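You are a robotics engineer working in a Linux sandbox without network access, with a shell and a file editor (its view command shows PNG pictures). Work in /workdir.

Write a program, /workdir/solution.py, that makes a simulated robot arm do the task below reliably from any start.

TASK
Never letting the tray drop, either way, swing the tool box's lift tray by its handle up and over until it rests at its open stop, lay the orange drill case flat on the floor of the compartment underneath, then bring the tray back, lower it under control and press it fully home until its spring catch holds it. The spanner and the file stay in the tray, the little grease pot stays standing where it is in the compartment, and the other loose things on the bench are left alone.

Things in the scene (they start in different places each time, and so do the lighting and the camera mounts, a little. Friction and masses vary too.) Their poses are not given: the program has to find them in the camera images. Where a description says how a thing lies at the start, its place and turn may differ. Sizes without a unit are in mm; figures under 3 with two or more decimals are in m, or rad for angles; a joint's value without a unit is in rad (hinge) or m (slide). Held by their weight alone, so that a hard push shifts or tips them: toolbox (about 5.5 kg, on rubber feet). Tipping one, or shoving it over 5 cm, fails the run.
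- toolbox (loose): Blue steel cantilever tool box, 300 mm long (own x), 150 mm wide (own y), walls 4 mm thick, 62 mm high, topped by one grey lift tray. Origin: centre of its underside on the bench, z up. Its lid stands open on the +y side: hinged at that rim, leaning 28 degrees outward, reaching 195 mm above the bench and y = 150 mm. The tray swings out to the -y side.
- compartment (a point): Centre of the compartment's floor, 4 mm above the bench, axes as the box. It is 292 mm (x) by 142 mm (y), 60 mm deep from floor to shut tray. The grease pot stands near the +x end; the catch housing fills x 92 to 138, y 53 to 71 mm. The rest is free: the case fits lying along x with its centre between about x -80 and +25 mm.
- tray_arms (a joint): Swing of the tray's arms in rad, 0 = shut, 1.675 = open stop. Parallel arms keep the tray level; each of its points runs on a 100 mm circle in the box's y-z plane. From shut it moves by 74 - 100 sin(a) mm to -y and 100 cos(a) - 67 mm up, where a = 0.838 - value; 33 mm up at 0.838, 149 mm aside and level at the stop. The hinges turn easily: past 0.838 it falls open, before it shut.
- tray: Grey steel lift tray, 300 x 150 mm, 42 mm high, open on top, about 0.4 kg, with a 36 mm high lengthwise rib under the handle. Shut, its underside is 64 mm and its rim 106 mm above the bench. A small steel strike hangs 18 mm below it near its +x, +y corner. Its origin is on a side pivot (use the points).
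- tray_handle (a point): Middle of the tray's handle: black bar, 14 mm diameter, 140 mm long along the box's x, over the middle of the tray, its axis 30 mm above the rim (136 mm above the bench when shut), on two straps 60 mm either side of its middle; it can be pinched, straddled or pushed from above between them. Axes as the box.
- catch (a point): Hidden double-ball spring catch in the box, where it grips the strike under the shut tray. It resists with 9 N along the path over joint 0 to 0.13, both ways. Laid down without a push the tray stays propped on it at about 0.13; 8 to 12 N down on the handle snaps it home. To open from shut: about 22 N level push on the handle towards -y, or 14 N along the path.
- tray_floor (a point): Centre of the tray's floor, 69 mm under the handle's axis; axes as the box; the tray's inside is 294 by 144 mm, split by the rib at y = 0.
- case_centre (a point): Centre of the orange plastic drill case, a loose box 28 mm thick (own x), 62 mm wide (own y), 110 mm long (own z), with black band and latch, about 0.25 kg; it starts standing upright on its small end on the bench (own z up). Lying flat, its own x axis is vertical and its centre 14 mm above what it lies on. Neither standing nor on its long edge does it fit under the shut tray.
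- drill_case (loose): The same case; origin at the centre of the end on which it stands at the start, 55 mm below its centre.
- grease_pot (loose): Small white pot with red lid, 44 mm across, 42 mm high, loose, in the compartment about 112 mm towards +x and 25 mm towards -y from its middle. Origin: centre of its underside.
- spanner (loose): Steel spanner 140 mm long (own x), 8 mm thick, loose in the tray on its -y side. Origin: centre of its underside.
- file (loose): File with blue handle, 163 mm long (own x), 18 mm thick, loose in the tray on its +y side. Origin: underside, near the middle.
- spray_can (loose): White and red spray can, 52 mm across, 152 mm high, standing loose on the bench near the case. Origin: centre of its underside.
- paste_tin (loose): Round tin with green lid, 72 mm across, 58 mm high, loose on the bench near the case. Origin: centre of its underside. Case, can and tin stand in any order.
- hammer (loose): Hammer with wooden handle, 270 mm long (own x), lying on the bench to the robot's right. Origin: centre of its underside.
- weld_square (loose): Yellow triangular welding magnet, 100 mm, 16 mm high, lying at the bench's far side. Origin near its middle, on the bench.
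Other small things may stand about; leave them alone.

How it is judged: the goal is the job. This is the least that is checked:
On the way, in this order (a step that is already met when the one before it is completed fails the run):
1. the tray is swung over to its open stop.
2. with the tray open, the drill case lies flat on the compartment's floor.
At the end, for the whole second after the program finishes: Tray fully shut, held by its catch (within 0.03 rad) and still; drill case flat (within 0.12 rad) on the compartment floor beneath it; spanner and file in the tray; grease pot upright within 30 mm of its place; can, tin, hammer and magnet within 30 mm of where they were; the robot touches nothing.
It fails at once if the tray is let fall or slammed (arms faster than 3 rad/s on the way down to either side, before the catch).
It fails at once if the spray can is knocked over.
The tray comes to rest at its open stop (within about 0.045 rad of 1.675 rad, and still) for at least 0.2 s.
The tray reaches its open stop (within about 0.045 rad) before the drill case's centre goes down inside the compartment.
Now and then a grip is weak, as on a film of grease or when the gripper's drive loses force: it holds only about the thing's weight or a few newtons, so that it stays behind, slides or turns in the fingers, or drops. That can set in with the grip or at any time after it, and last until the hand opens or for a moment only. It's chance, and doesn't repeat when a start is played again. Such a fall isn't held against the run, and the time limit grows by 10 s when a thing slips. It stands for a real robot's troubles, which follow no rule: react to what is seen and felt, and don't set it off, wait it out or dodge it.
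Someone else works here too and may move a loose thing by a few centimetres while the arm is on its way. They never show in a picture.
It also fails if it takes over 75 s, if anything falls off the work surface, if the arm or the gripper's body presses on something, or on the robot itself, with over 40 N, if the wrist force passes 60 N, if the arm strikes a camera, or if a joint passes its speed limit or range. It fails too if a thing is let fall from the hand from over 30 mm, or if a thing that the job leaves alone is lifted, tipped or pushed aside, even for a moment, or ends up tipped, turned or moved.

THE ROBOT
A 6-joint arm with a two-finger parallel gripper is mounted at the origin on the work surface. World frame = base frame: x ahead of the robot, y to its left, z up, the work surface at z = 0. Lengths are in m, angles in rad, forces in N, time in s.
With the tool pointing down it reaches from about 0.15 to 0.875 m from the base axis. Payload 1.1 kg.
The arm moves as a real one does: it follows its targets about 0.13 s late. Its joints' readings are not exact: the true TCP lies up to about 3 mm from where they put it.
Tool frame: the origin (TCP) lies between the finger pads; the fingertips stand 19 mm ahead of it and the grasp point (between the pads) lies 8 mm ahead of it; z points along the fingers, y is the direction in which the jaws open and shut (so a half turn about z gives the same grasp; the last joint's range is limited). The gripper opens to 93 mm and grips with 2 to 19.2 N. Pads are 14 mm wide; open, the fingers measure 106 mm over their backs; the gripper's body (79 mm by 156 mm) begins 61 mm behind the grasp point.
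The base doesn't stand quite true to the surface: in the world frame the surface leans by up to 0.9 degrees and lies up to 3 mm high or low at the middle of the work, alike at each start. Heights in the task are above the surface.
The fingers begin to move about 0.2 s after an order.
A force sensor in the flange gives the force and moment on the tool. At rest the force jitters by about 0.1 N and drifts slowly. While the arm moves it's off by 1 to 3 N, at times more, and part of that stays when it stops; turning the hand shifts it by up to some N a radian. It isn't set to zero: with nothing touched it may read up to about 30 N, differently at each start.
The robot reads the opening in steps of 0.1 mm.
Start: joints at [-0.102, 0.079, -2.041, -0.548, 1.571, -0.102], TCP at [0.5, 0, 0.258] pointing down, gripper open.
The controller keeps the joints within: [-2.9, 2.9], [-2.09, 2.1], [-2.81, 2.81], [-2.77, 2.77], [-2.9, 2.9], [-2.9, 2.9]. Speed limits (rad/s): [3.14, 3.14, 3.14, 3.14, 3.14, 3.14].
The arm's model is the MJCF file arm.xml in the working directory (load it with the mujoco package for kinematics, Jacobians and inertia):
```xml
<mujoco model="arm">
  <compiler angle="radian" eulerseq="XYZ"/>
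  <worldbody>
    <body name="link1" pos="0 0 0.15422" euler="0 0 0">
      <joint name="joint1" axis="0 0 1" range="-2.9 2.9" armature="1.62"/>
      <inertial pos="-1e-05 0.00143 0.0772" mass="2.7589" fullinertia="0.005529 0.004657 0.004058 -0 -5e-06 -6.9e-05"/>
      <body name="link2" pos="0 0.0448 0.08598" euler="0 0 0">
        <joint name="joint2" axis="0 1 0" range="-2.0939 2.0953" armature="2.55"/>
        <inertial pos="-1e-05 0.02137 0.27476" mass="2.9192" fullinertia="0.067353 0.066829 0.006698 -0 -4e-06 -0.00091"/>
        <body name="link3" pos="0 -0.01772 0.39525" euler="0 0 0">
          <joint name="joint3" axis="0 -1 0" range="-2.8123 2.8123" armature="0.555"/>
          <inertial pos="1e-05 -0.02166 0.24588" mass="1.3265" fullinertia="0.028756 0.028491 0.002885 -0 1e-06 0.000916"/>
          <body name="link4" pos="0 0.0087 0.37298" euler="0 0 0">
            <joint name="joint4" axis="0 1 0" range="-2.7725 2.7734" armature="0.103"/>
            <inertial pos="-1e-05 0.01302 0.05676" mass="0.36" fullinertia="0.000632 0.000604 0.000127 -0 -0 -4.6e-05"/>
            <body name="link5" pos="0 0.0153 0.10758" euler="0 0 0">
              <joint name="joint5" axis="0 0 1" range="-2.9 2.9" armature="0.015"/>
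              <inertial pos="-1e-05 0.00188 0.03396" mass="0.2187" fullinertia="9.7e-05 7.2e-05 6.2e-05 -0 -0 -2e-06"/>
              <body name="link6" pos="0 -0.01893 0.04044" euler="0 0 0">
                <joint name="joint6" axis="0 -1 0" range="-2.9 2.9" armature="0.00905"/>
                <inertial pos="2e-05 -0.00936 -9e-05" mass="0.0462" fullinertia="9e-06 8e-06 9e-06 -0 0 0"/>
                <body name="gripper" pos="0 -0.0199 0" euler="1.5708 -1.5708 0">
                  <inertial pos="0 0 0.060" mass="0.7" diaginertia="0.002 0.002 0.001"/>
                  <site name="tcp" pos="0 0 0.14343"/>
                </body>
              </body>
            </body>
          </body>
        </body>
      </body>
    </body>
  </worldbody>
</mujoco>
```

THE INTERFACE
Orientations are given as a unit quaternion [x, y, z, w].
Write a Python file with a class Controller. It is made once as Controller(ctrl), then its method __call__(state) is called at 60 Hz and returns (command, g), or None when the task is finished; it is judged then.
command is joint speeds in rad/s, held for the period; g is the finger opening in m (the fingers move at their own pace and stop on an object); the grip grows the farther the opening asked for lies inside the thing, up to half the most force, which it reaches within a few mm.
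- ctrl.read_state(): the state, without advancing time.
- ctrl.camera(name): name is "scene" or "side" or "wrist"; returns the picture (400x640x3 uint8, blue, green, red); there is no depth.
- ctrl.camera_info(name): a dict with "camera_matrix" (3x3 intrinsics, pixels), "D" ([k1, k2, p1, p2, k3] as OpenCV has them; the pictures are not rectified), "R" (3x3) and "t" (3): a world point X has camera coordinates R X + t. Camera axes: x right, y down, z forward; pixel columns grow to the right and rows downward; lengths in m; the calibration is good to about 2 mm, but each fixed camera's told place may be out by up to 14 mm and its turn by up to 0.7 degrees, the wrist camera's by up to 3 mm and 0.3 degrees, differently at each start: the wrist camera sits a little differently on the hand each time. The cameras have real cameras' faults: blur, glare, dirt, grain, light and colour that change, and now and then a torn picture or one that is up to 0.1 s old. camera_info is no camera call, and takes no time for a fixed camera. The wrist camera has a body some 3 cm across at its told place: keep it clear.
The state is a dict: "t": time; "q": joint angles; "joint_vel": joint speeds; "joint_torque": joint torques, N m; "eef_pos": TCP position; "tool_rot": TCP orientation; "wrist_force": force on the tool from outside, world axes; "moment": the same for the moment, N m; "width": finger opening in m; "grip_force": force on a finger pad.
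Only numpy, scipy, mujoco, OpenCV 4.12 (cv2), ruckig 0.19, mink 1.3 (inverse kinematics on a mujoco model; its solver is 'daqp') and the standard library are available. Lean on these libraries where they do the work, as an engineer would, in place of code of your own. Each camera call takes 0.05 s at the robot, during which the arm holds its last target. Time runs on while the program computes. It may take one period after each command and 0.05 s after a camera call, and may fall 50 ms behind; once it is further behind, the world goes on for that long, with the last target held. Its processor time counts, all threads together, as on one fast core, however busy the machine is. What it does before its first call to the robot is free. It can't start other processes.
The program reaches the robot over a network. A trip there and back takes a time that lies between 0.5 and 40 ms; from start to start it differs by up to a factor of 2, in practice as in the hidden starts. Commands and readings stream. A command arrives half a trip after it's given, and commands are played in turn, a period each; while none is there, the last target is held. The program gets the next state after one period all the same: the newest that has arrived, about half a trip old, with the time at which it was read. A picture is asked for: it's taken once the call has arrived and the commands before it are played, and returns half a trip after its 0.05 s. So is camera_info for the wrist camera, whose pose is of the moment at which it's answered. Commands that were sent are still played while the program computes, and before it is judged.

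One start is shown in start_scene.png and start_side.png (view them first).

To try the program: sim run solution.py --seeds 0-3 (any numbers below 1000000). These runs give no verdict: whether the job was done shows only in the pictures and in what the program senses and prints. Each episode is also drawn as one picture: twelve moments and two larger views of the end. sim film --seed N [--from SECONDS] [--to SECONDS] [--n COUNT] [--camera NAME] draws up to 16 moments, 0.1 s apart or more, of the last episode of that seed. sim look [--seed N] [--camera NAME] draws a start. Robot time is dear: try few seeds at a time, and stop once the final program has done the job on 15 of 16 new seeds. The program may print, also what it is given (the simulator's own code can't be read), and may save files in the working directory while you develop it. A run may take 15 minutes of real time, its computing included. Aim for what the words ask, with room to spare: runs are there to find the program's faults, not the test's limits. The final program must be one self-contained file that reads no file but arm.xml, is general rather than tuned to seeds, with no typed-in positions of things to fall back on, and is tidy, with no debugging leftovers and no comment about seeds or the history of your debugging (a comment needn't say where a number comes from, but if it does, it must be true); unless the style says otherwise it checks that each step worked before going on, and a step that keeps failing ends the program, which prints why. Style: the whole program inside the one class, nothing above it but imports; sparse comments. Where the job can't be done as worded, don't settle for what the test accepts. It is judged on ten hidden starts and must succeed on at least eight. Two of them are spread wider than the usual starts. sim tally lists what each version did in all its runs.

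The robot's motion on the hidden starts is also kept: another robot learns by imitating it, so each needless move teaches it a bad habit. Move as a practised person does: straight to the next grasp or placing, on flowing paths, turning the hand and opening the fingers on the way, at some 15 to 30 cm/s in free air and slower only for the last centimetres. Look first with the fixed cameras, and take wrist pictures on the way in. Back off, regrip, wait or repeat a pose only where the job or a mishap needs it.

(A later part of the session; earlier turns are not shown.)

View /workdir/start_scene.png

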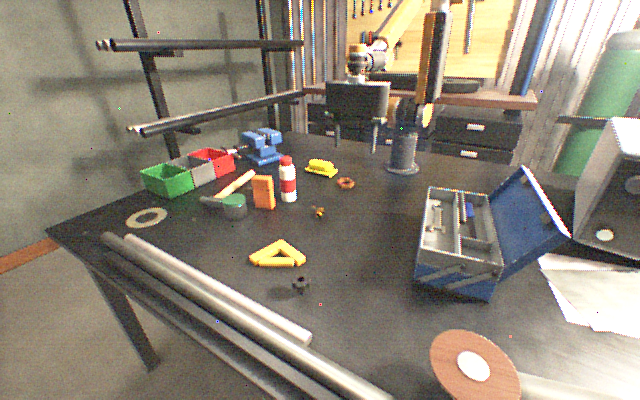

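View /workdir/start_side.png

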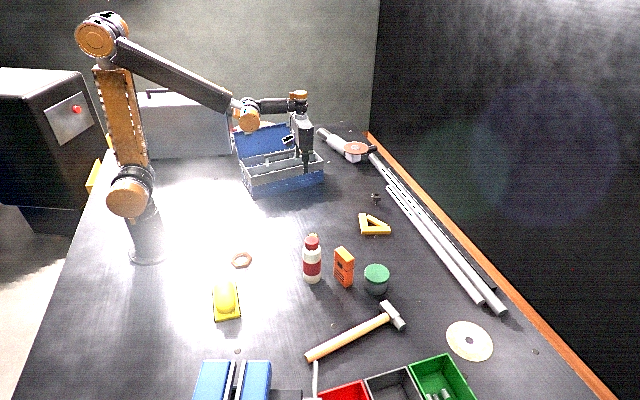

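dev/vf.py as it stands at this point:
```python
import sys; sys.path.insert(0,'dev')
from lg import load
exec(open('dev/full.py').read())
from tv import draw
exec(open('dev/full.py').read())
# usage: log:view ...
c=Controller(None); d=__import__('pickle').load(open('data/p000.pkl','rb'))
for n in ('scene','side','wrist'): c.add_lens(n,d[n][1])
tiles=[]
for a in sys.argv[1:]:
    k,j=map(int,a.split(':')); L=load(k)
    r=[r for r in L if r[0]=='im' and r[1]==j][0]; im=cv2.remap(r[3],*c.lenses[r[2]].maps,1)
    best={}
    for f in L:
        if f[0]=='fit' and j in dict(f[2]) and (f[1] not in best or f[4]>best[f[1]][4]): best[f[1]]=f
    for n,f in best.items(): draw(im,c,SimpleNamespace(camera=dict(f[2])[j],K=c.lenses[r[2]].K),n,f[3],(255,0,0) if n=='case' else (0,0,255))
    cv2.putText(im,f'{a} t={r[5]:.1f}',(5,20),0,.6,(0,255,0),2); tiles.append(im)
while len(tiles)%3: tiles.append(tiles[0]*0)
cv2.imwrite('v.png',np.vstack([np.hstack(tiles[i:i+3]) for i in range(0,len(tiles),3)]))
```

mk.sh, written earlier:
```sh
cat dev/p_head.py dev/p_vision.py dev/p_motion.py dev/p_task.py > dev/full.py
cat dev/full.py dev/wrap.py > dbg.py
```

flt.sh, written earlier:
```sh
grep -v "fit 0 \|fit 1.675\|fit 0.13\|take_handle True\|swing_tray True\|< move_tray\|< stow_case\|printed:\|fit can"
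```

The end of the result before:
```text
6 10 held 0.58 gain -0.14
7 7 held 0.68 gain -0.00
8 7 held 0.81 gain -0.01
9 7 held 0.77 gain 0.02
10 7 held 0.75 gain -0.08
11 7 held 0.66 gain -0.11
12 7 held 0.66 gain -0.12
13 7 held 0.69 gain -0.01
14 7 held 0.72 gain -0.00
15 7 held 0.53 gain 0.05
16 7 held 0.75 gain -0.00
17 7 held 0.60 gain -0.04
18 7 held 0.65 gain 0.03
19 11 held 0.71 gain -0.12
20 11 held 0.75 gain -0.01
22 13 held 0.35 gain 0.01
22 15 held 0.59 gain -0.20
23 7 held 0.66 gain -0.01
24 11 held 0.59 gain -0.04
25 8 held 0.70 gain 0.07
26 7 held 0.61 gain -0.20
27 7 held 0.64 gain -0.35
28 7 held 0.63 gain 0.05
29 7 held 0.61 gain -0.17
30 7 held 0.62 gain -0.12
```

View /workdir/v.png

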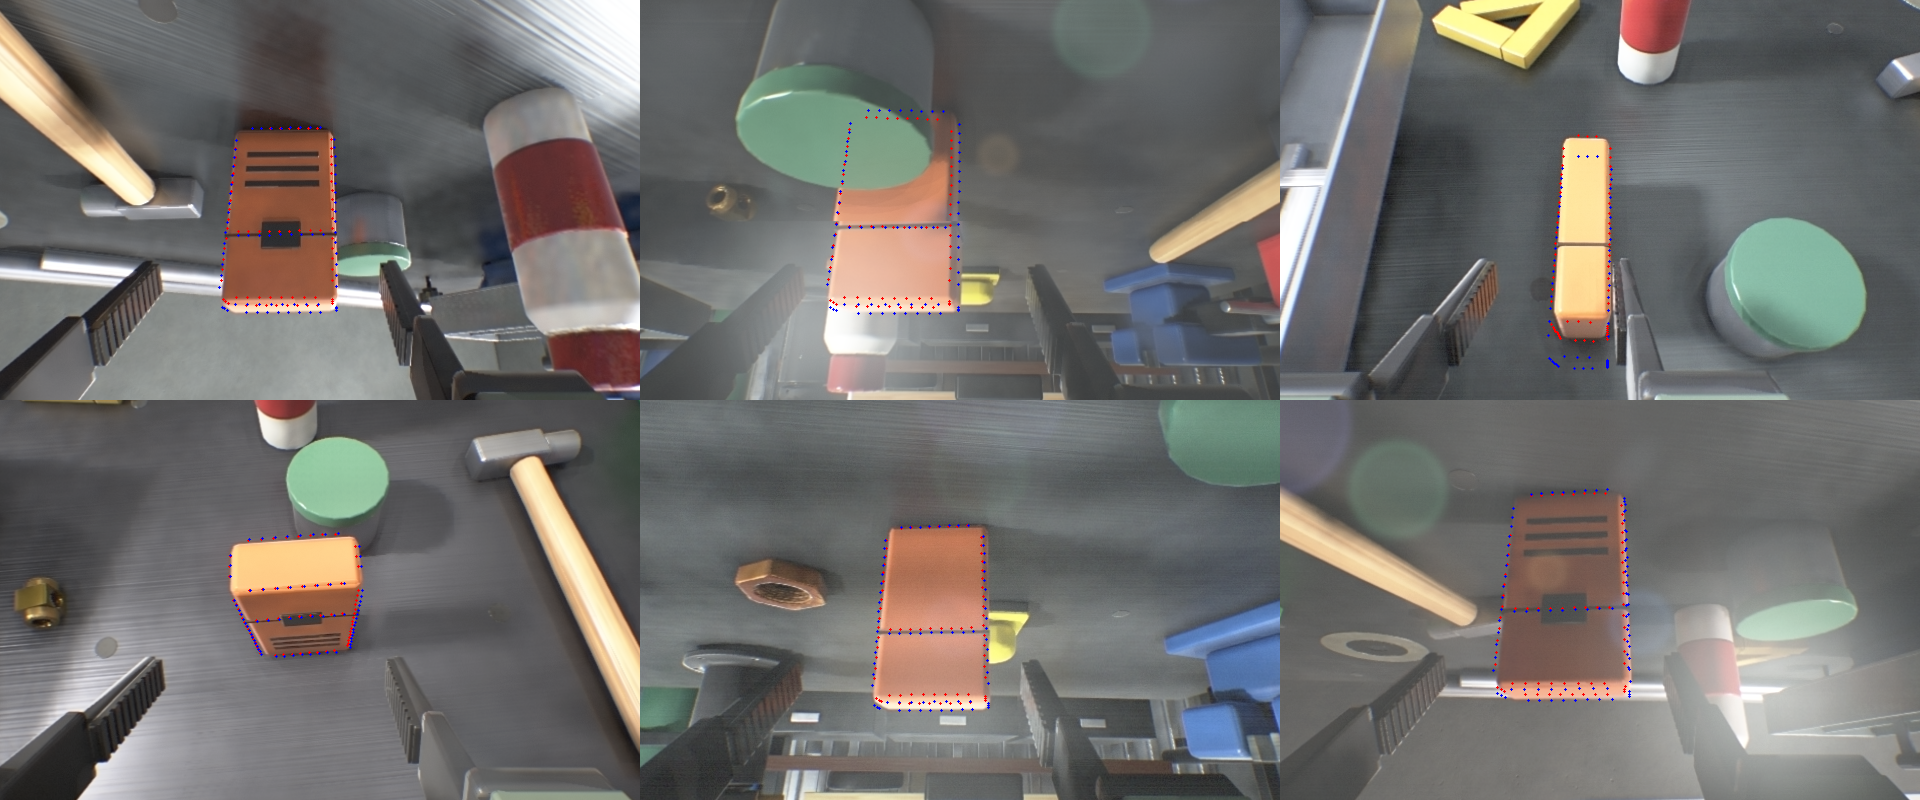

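```bash
cd /workdir && sed -i 's/if better > score + .1:/if better > score + .13:/' dev/p_task.py && sh dev/mk.sh && cp dev/full.py solution.py && sim run solution.py --seeds 104-107
```

```text
seed 104: ran (23.12 s)
  peaks (forces smoothed over 0.04 s; joint_speed as a share of its limit): {'wrist_N': 21.02, 'joint_speed': 0.47}
seed 105: ran (23.62 s)
  peaks (forces smoothed over 0.04 s; joint_speed as a share of its limit): {'wrist_N': 17.78, 'joint_speed': 0.61}; upsets: ['drill_case was moved 29 mm at 7.8 s']
seed 106: ran (22.27 s)
  peaks (forces smoothed over 0.04 s; joint_speed as a share of its limit): {'wrist_N': 20.15, 'joint_speed': 0.61}
seed 107: ran (23.24 s)
  peaks (forces smoothed over 0.04 s; joint_speed as a share of its limit): {'wrist_N': 20.2, 'joint_speed': 0.61}
seed 104 drawn, picture: /workdir/pics/film_53_104.png
seed 105 drawn, picture: /workdir/pics/film_53_105.png
seed 106 drawn, picture: /workdir/pics/film_53_106.png
seed 107 drawn, picture: /workdir/pics/film_53_107.png
4 run
```

```bash
cd /workdir && cat > dev/cat.py <<'E'
import sys,glob,cv2,numpy as np
ims=[cv2.imread(sorted(glob.glob(f'pics/film_*_{s}.png'),key=lambda p:int(p.split('_')[1]))[-1]) for s in sys.argv[1:]]
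cv2.imwrite('v.png',np.vstack([np.hstack(ims[i:i+2]) for i in range(0,len(ims),2)]))
E
python dev/cat.py 104 105; cp v.png v1.png; python dev/cat.py 106 107
```

View /workdir/v1.png

View /workdir/v.png

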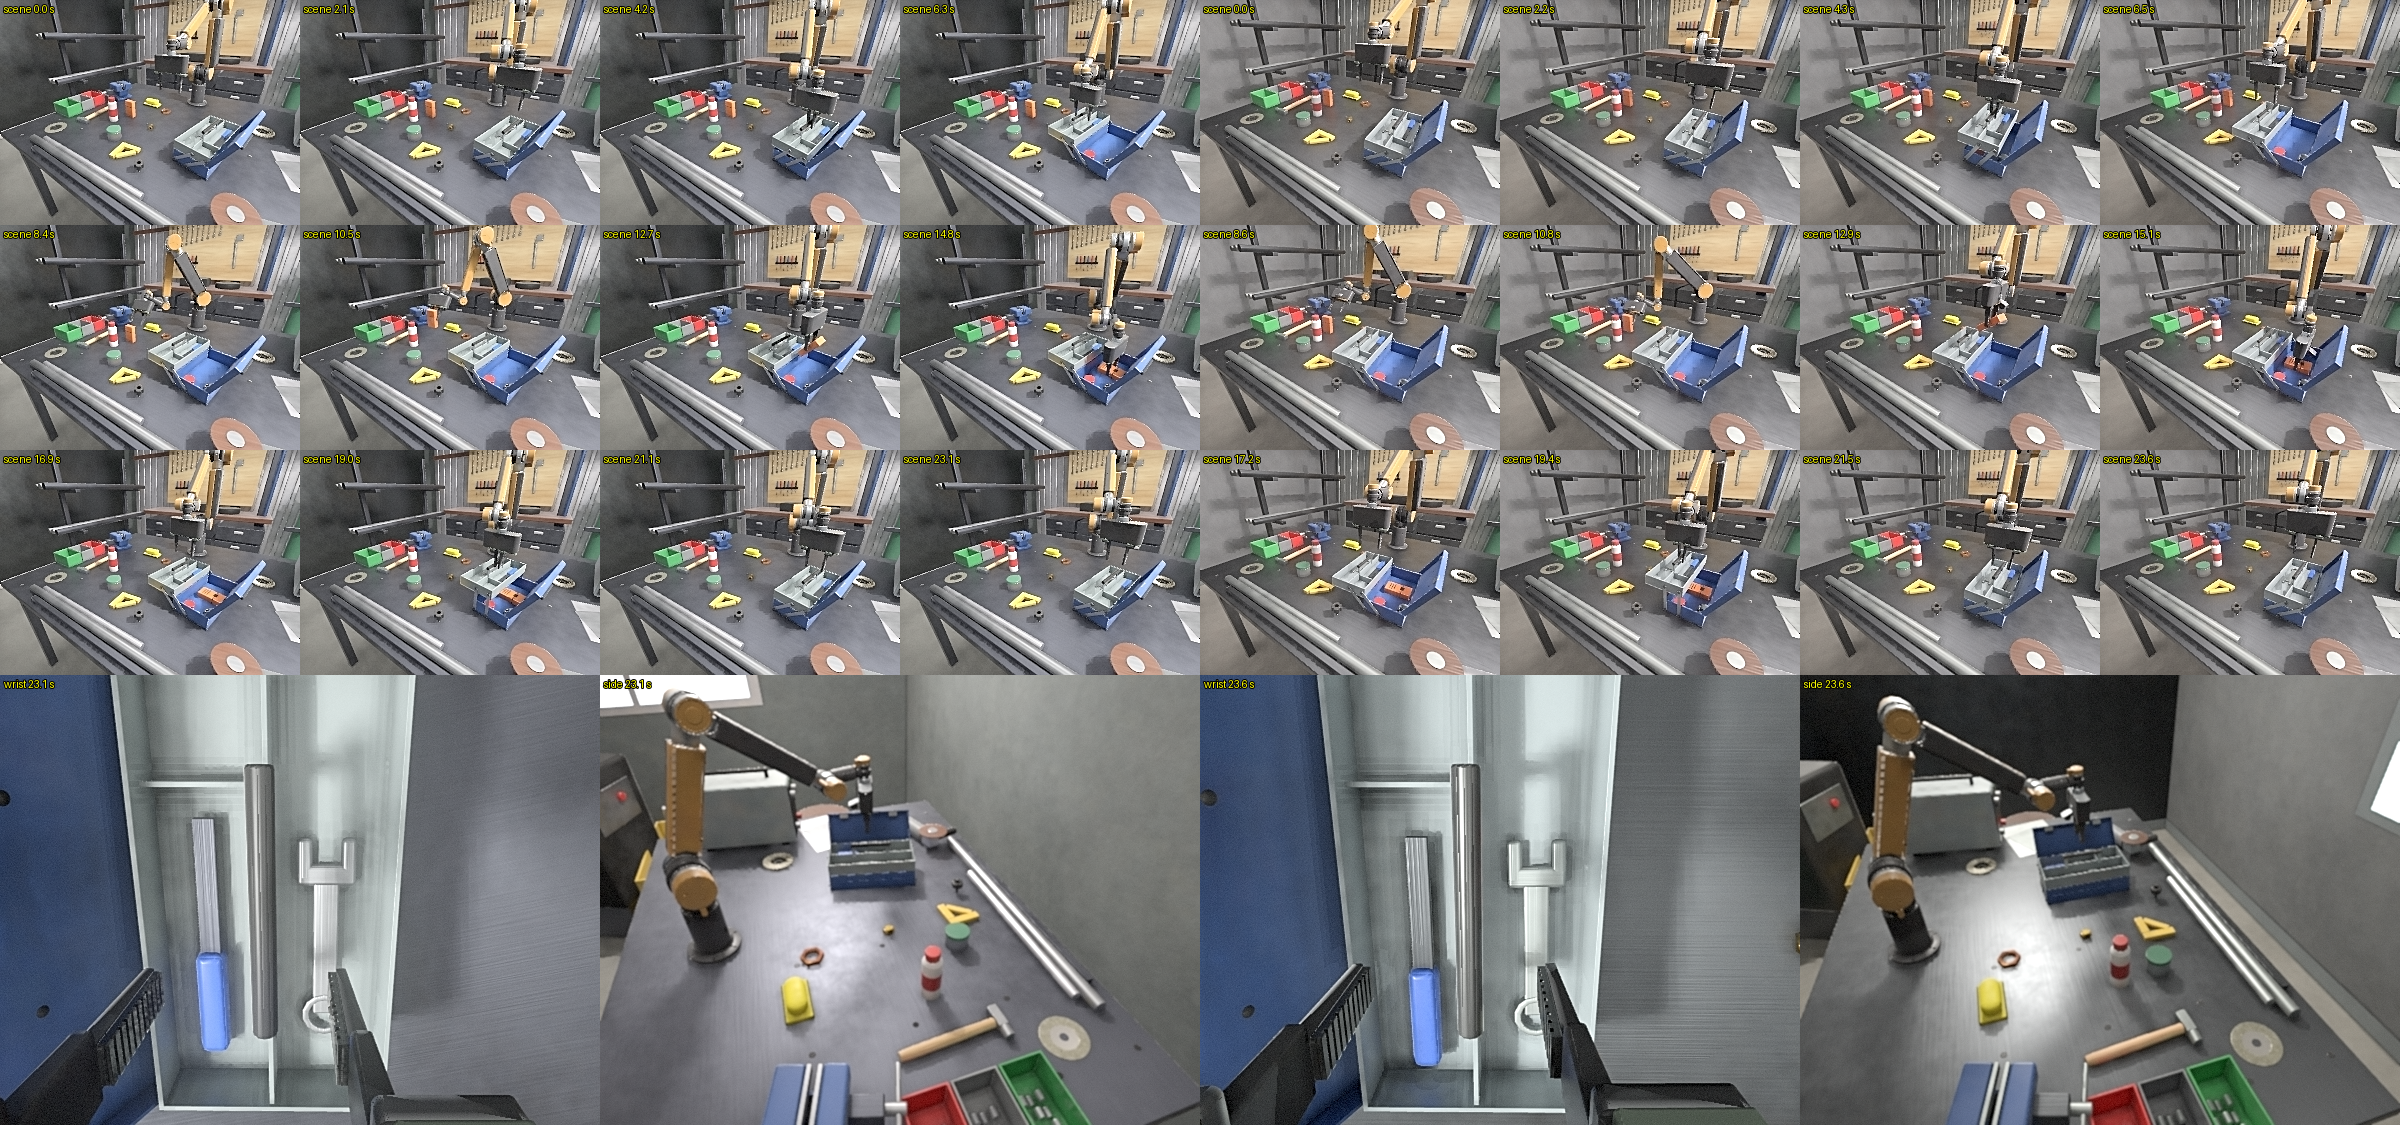

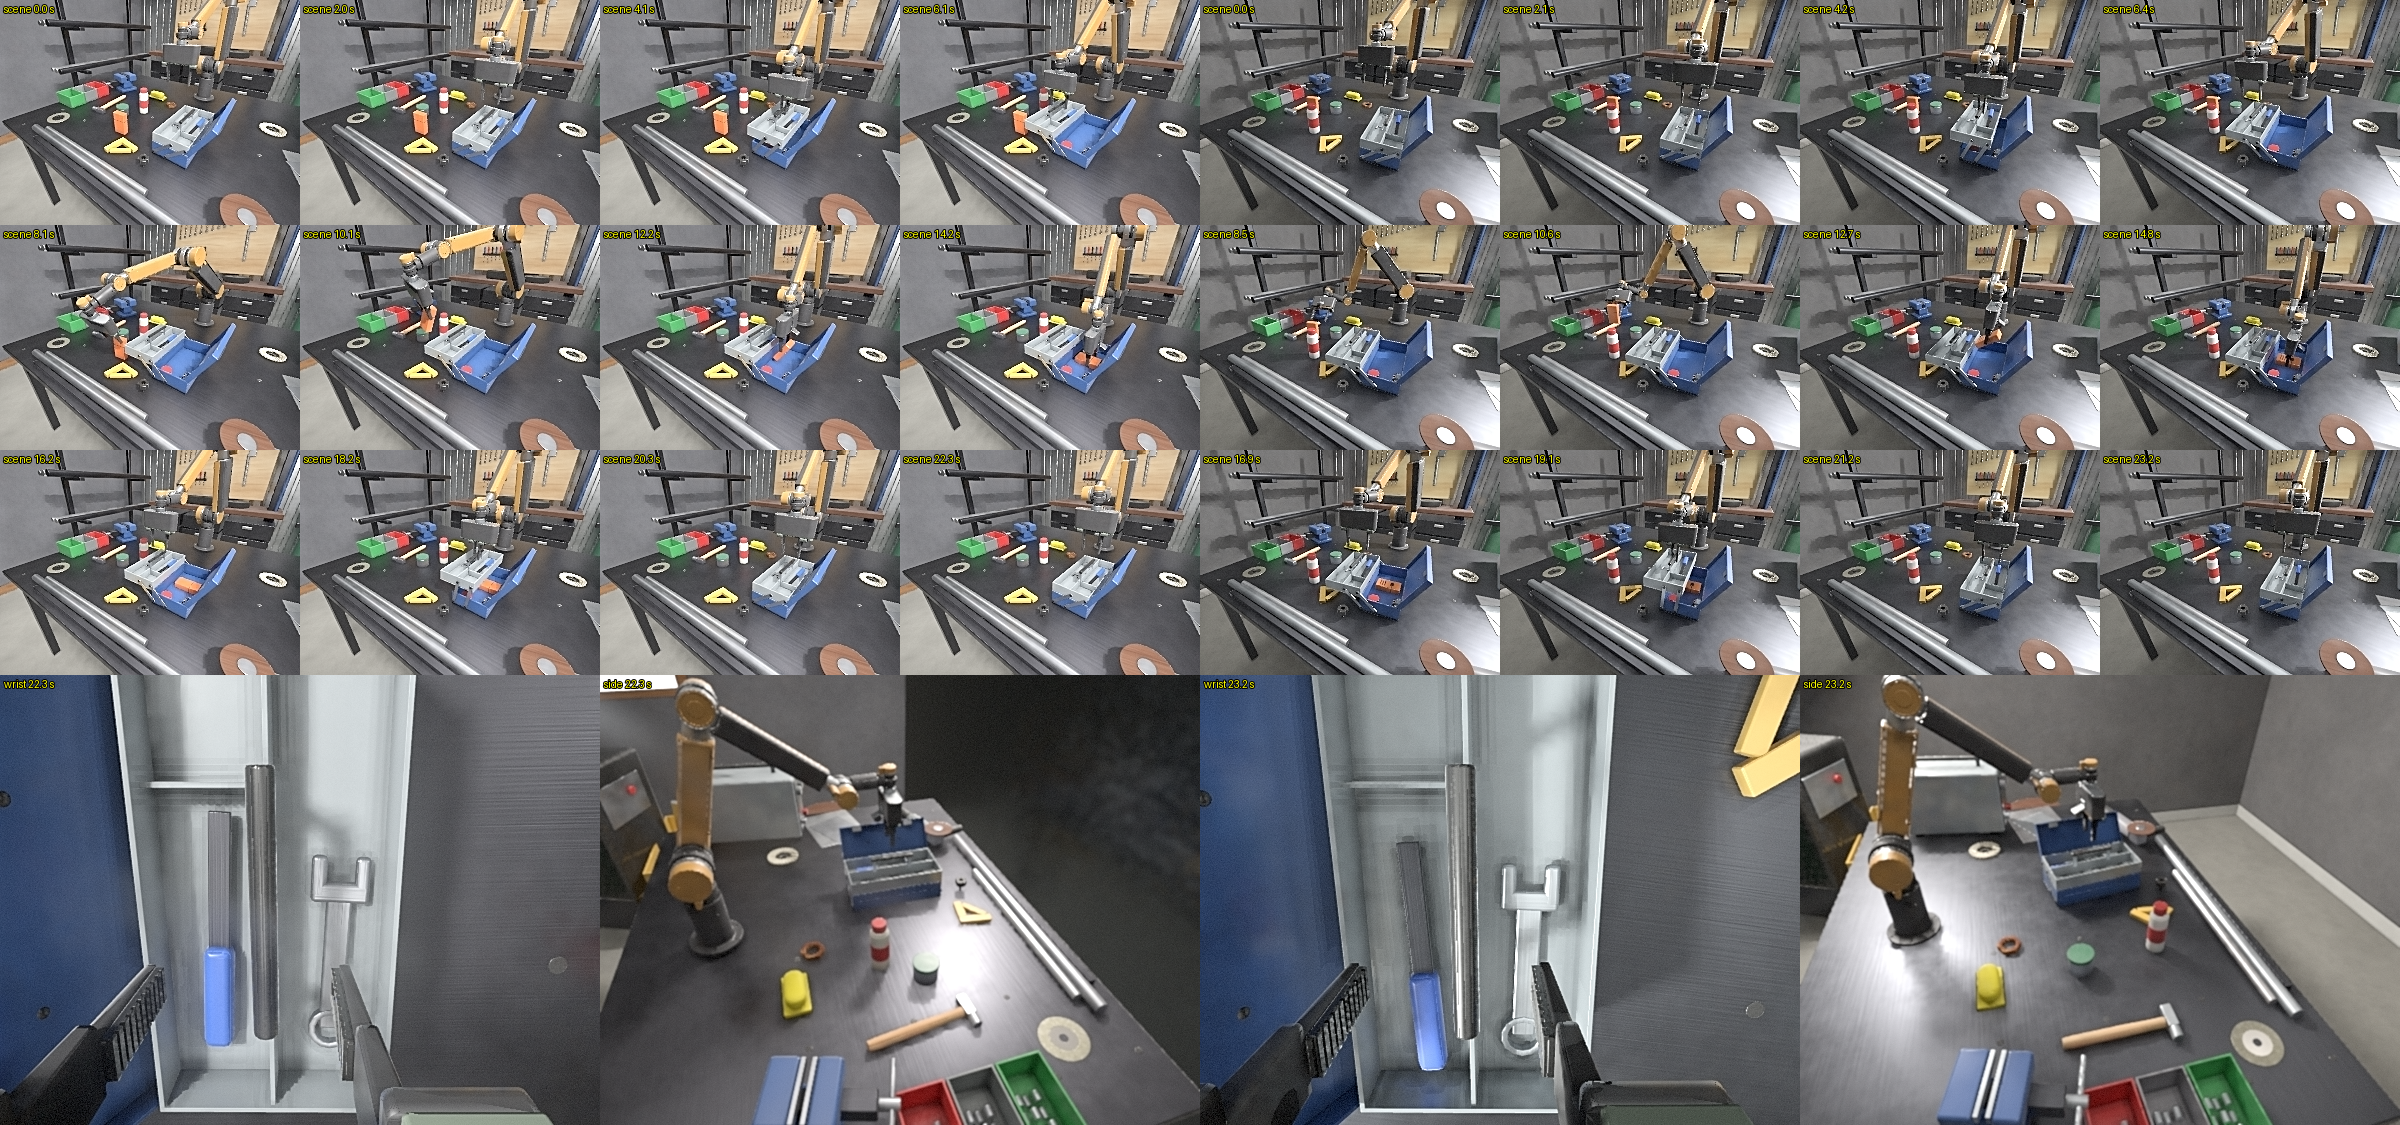

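```bash
cd /workdir && sim run solution.py --seeds 108-111 | grep -v drawn; python dev/cat.py 108 109; cp v.png v1.png; python dev/cat.py 110 111
```

View /workdir/v1.png

View /workdir/v.png

```text
seed 108: ran (22.44 s)
  peaks (forces smoothed over 0.04 s; joint_speed as a share of its limit): {'wrist_N': 20.02, 'joint_speed': 0.61}; upsets: ['drill_case was moved 27 mm at 6.5 s']
seed 109: ran (22.5 s)
  peaks (forces smoothed over 0.04 s; joint_speed as a share of its limit): {'wrist_N': 23.0, 'joint_speed': 0.61}
seed 110: ran (23.78 s)
  peaks (forces smoothed over 0.04 s; joint_speed as a share of its limit): {'wrist_N': 19.5, 'joint_speed': 0.61}
seed 111: ran (14.12 s)
  peaks (forces smoothed over 0.04 s; joint_speed as a share of its limit): {'wrist_N': 18.9, 'joint_speed': 0.38}
  printed:
    Stopped: the case cannot be laid down as it is held
4 run
```

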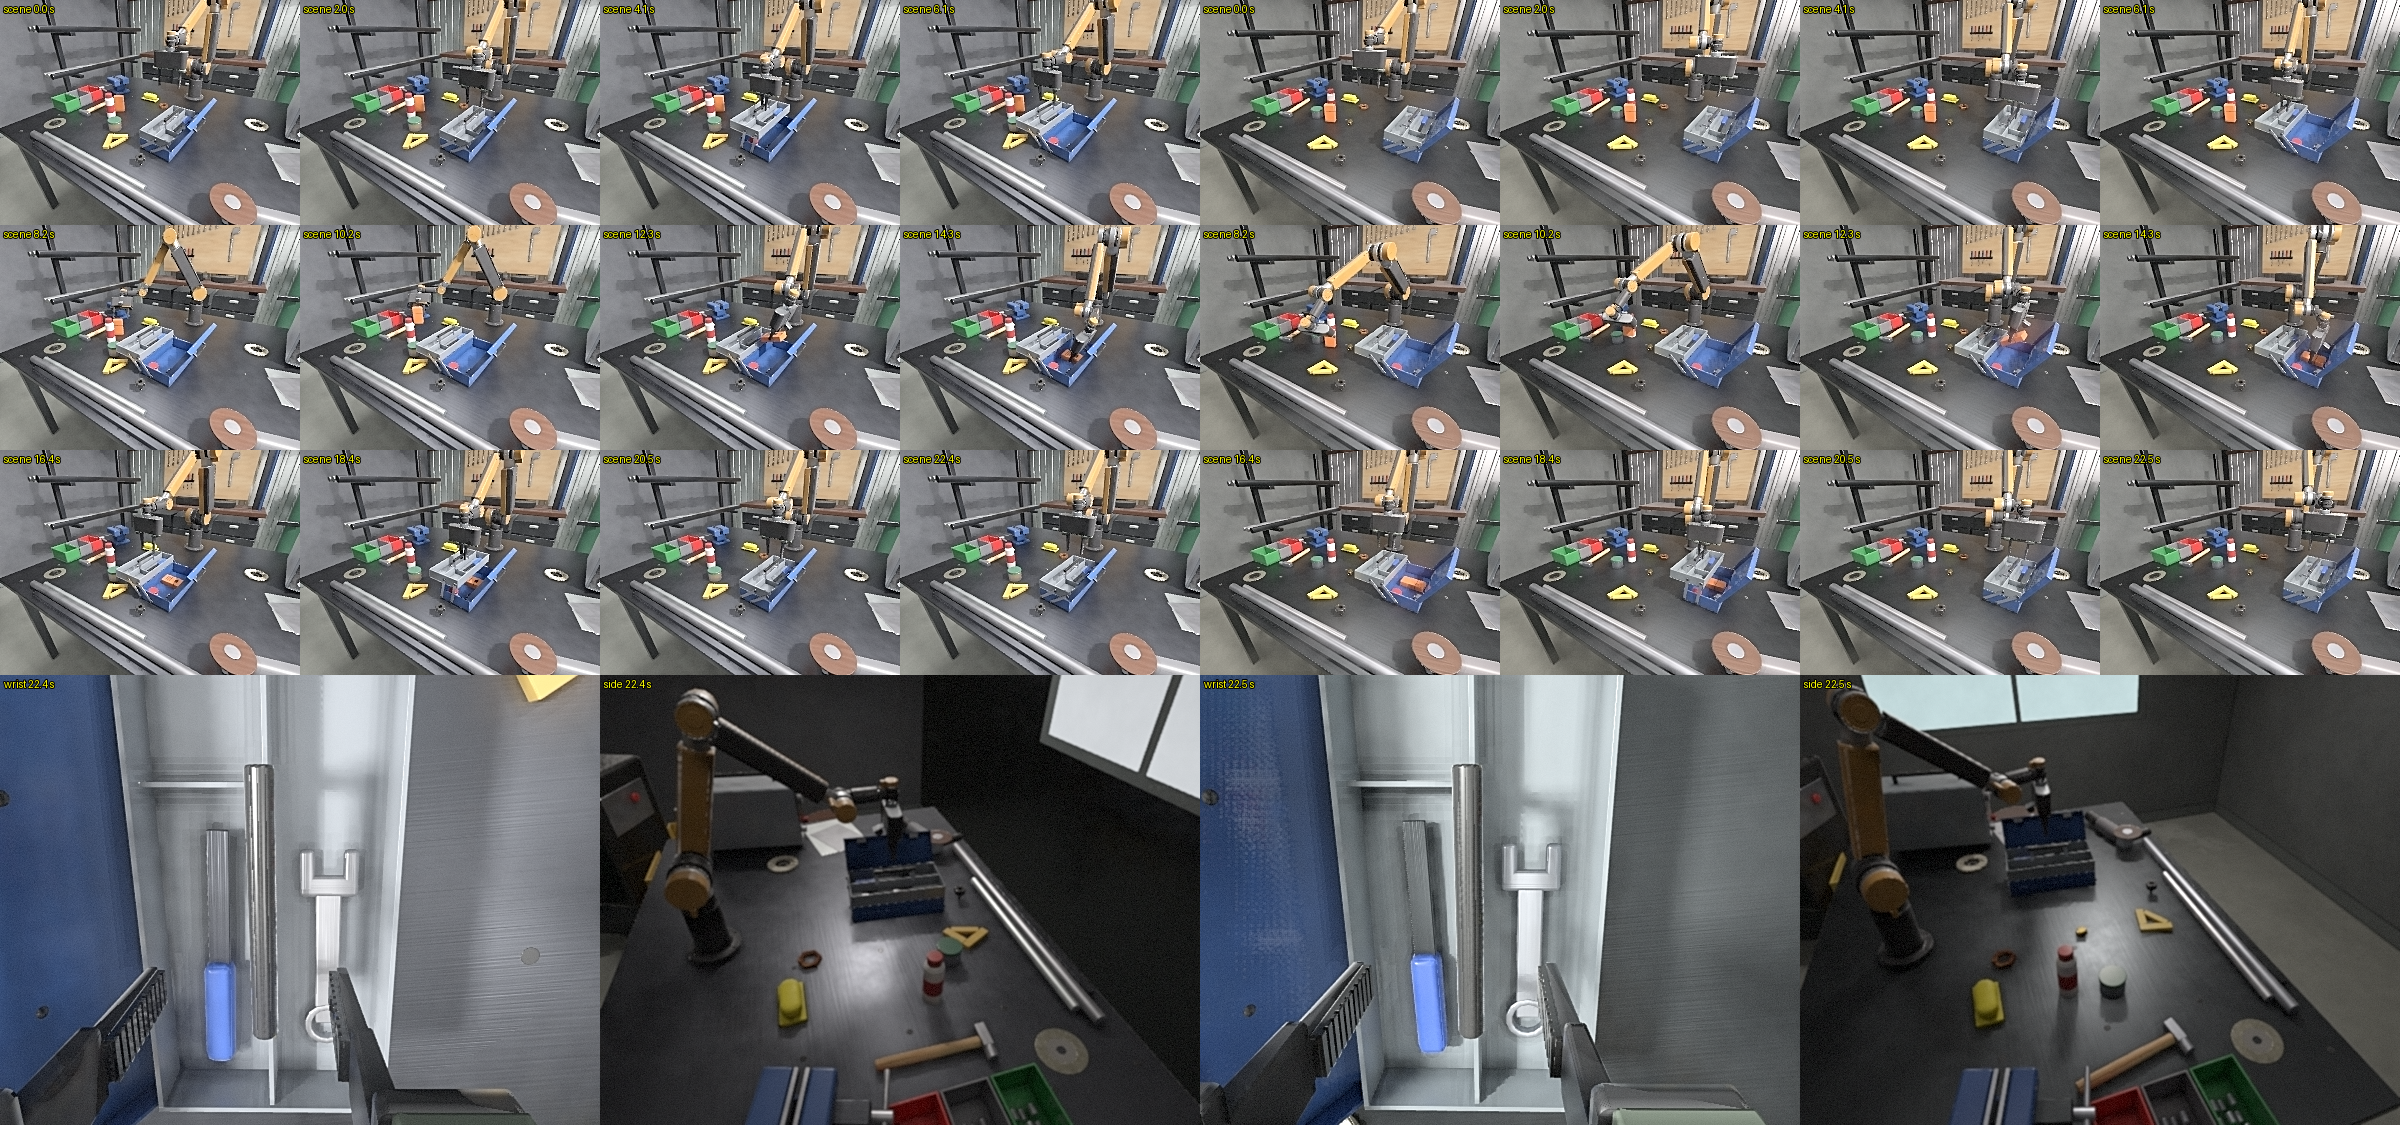

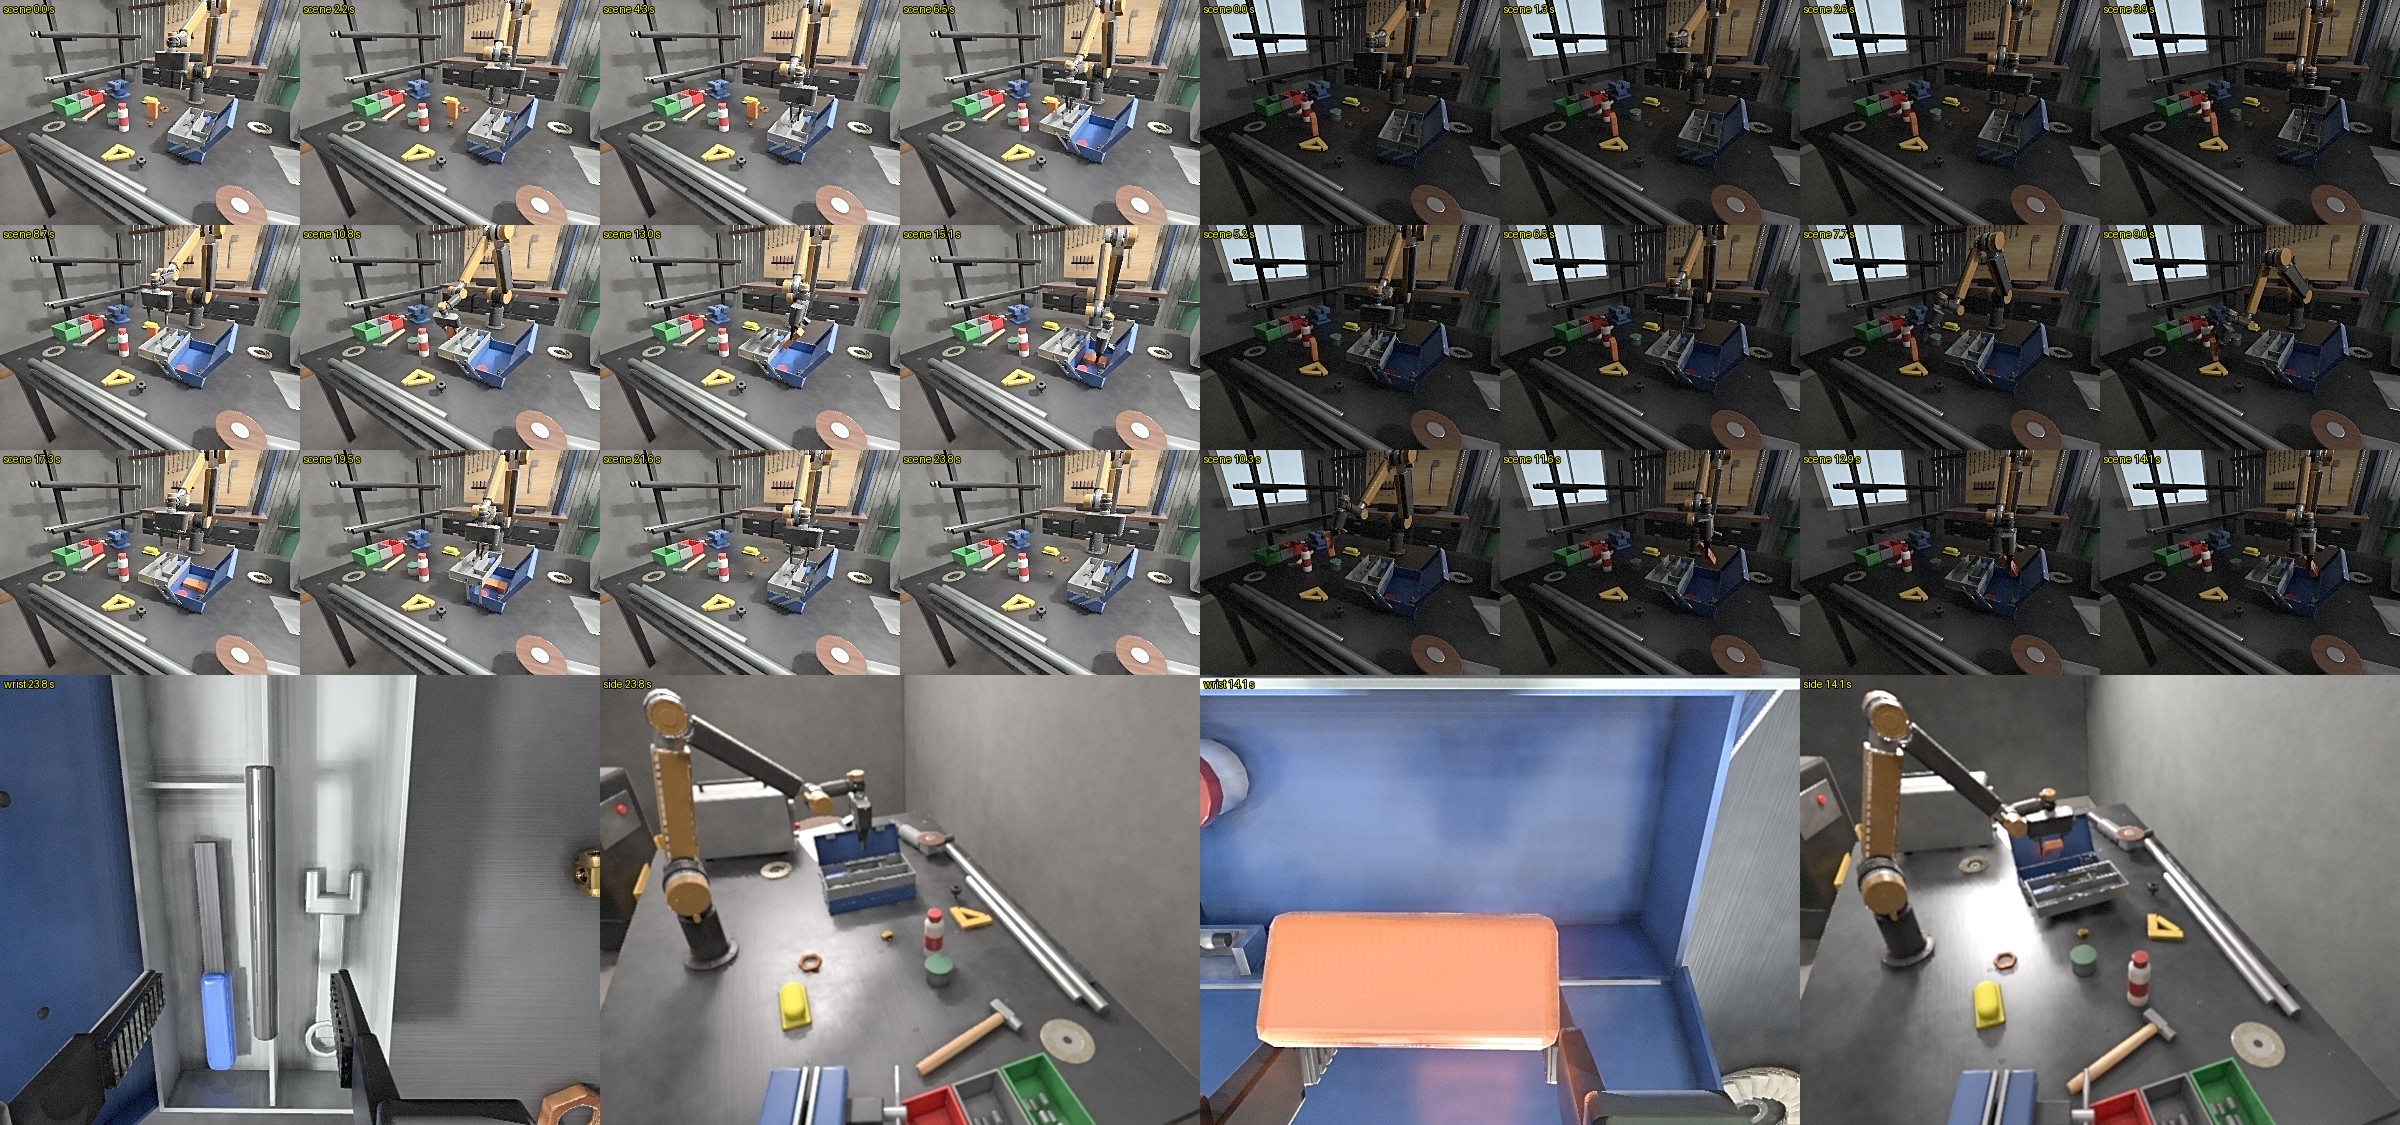

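```bash
cd /workdir && sim run dbg.py --seeds 111 > out.txt; sh dev/flt.sh < out.txt; OPENBLAS_NUM_THREADS=1 python dev/vf.py 31:6 31:7 31:8
```

View /workdir/v.png

```text
seed 111: ran (22.7 s)
  peaks (forces smoothed over 0.04 s; joint_speed as a share of its limit): {'wrist_N': 19.09, 'joint_speed': 0.61}
    LOG 31
    6.09 fit case ['scene4', 'side5'] p=[ 666 -213   55] rv=[  0.    0.  -43.6] d=[-15 -20   0] s=0.53
    6.21 plan 1 [-0.383   0.3214 -0.866 ] (0, 0.013) 0.0159 1.4092 0
    8.16 fit case ['wrist6'] p=[ 663 -234   58] rv=[  0.    0.  -35.7] d=[ -3 -21   3] s=0.51
    9.39 < pick held
    12.28 fit case ['wrist7'] p=[483 164 143] rv=[-32.7 -36.9 -79.2] d=[-1 -1 -2] s=0.67
    12.31 fit case ['wrist7'] p=[482 170 180] rv=[-46.9 -52.7 -74.2] d=[-1  5 37] s=0.48
    14.39 < put_down True
    16.42 fit case ['wrist8'] p=[481 183  12] rv=[-65.  -71.9 -65. ] d=[ 1  1 -3] s=0.48
    16.45 fit case ['wrist8'] p=[481 183  12] rv=[-65.  -71.9 -65. ] d=[0 0 0] s=0.48
    16.45 < lies_flat True
seed 111 drawn, picture: /workdir/pics/film_58_111.png
1 run
```

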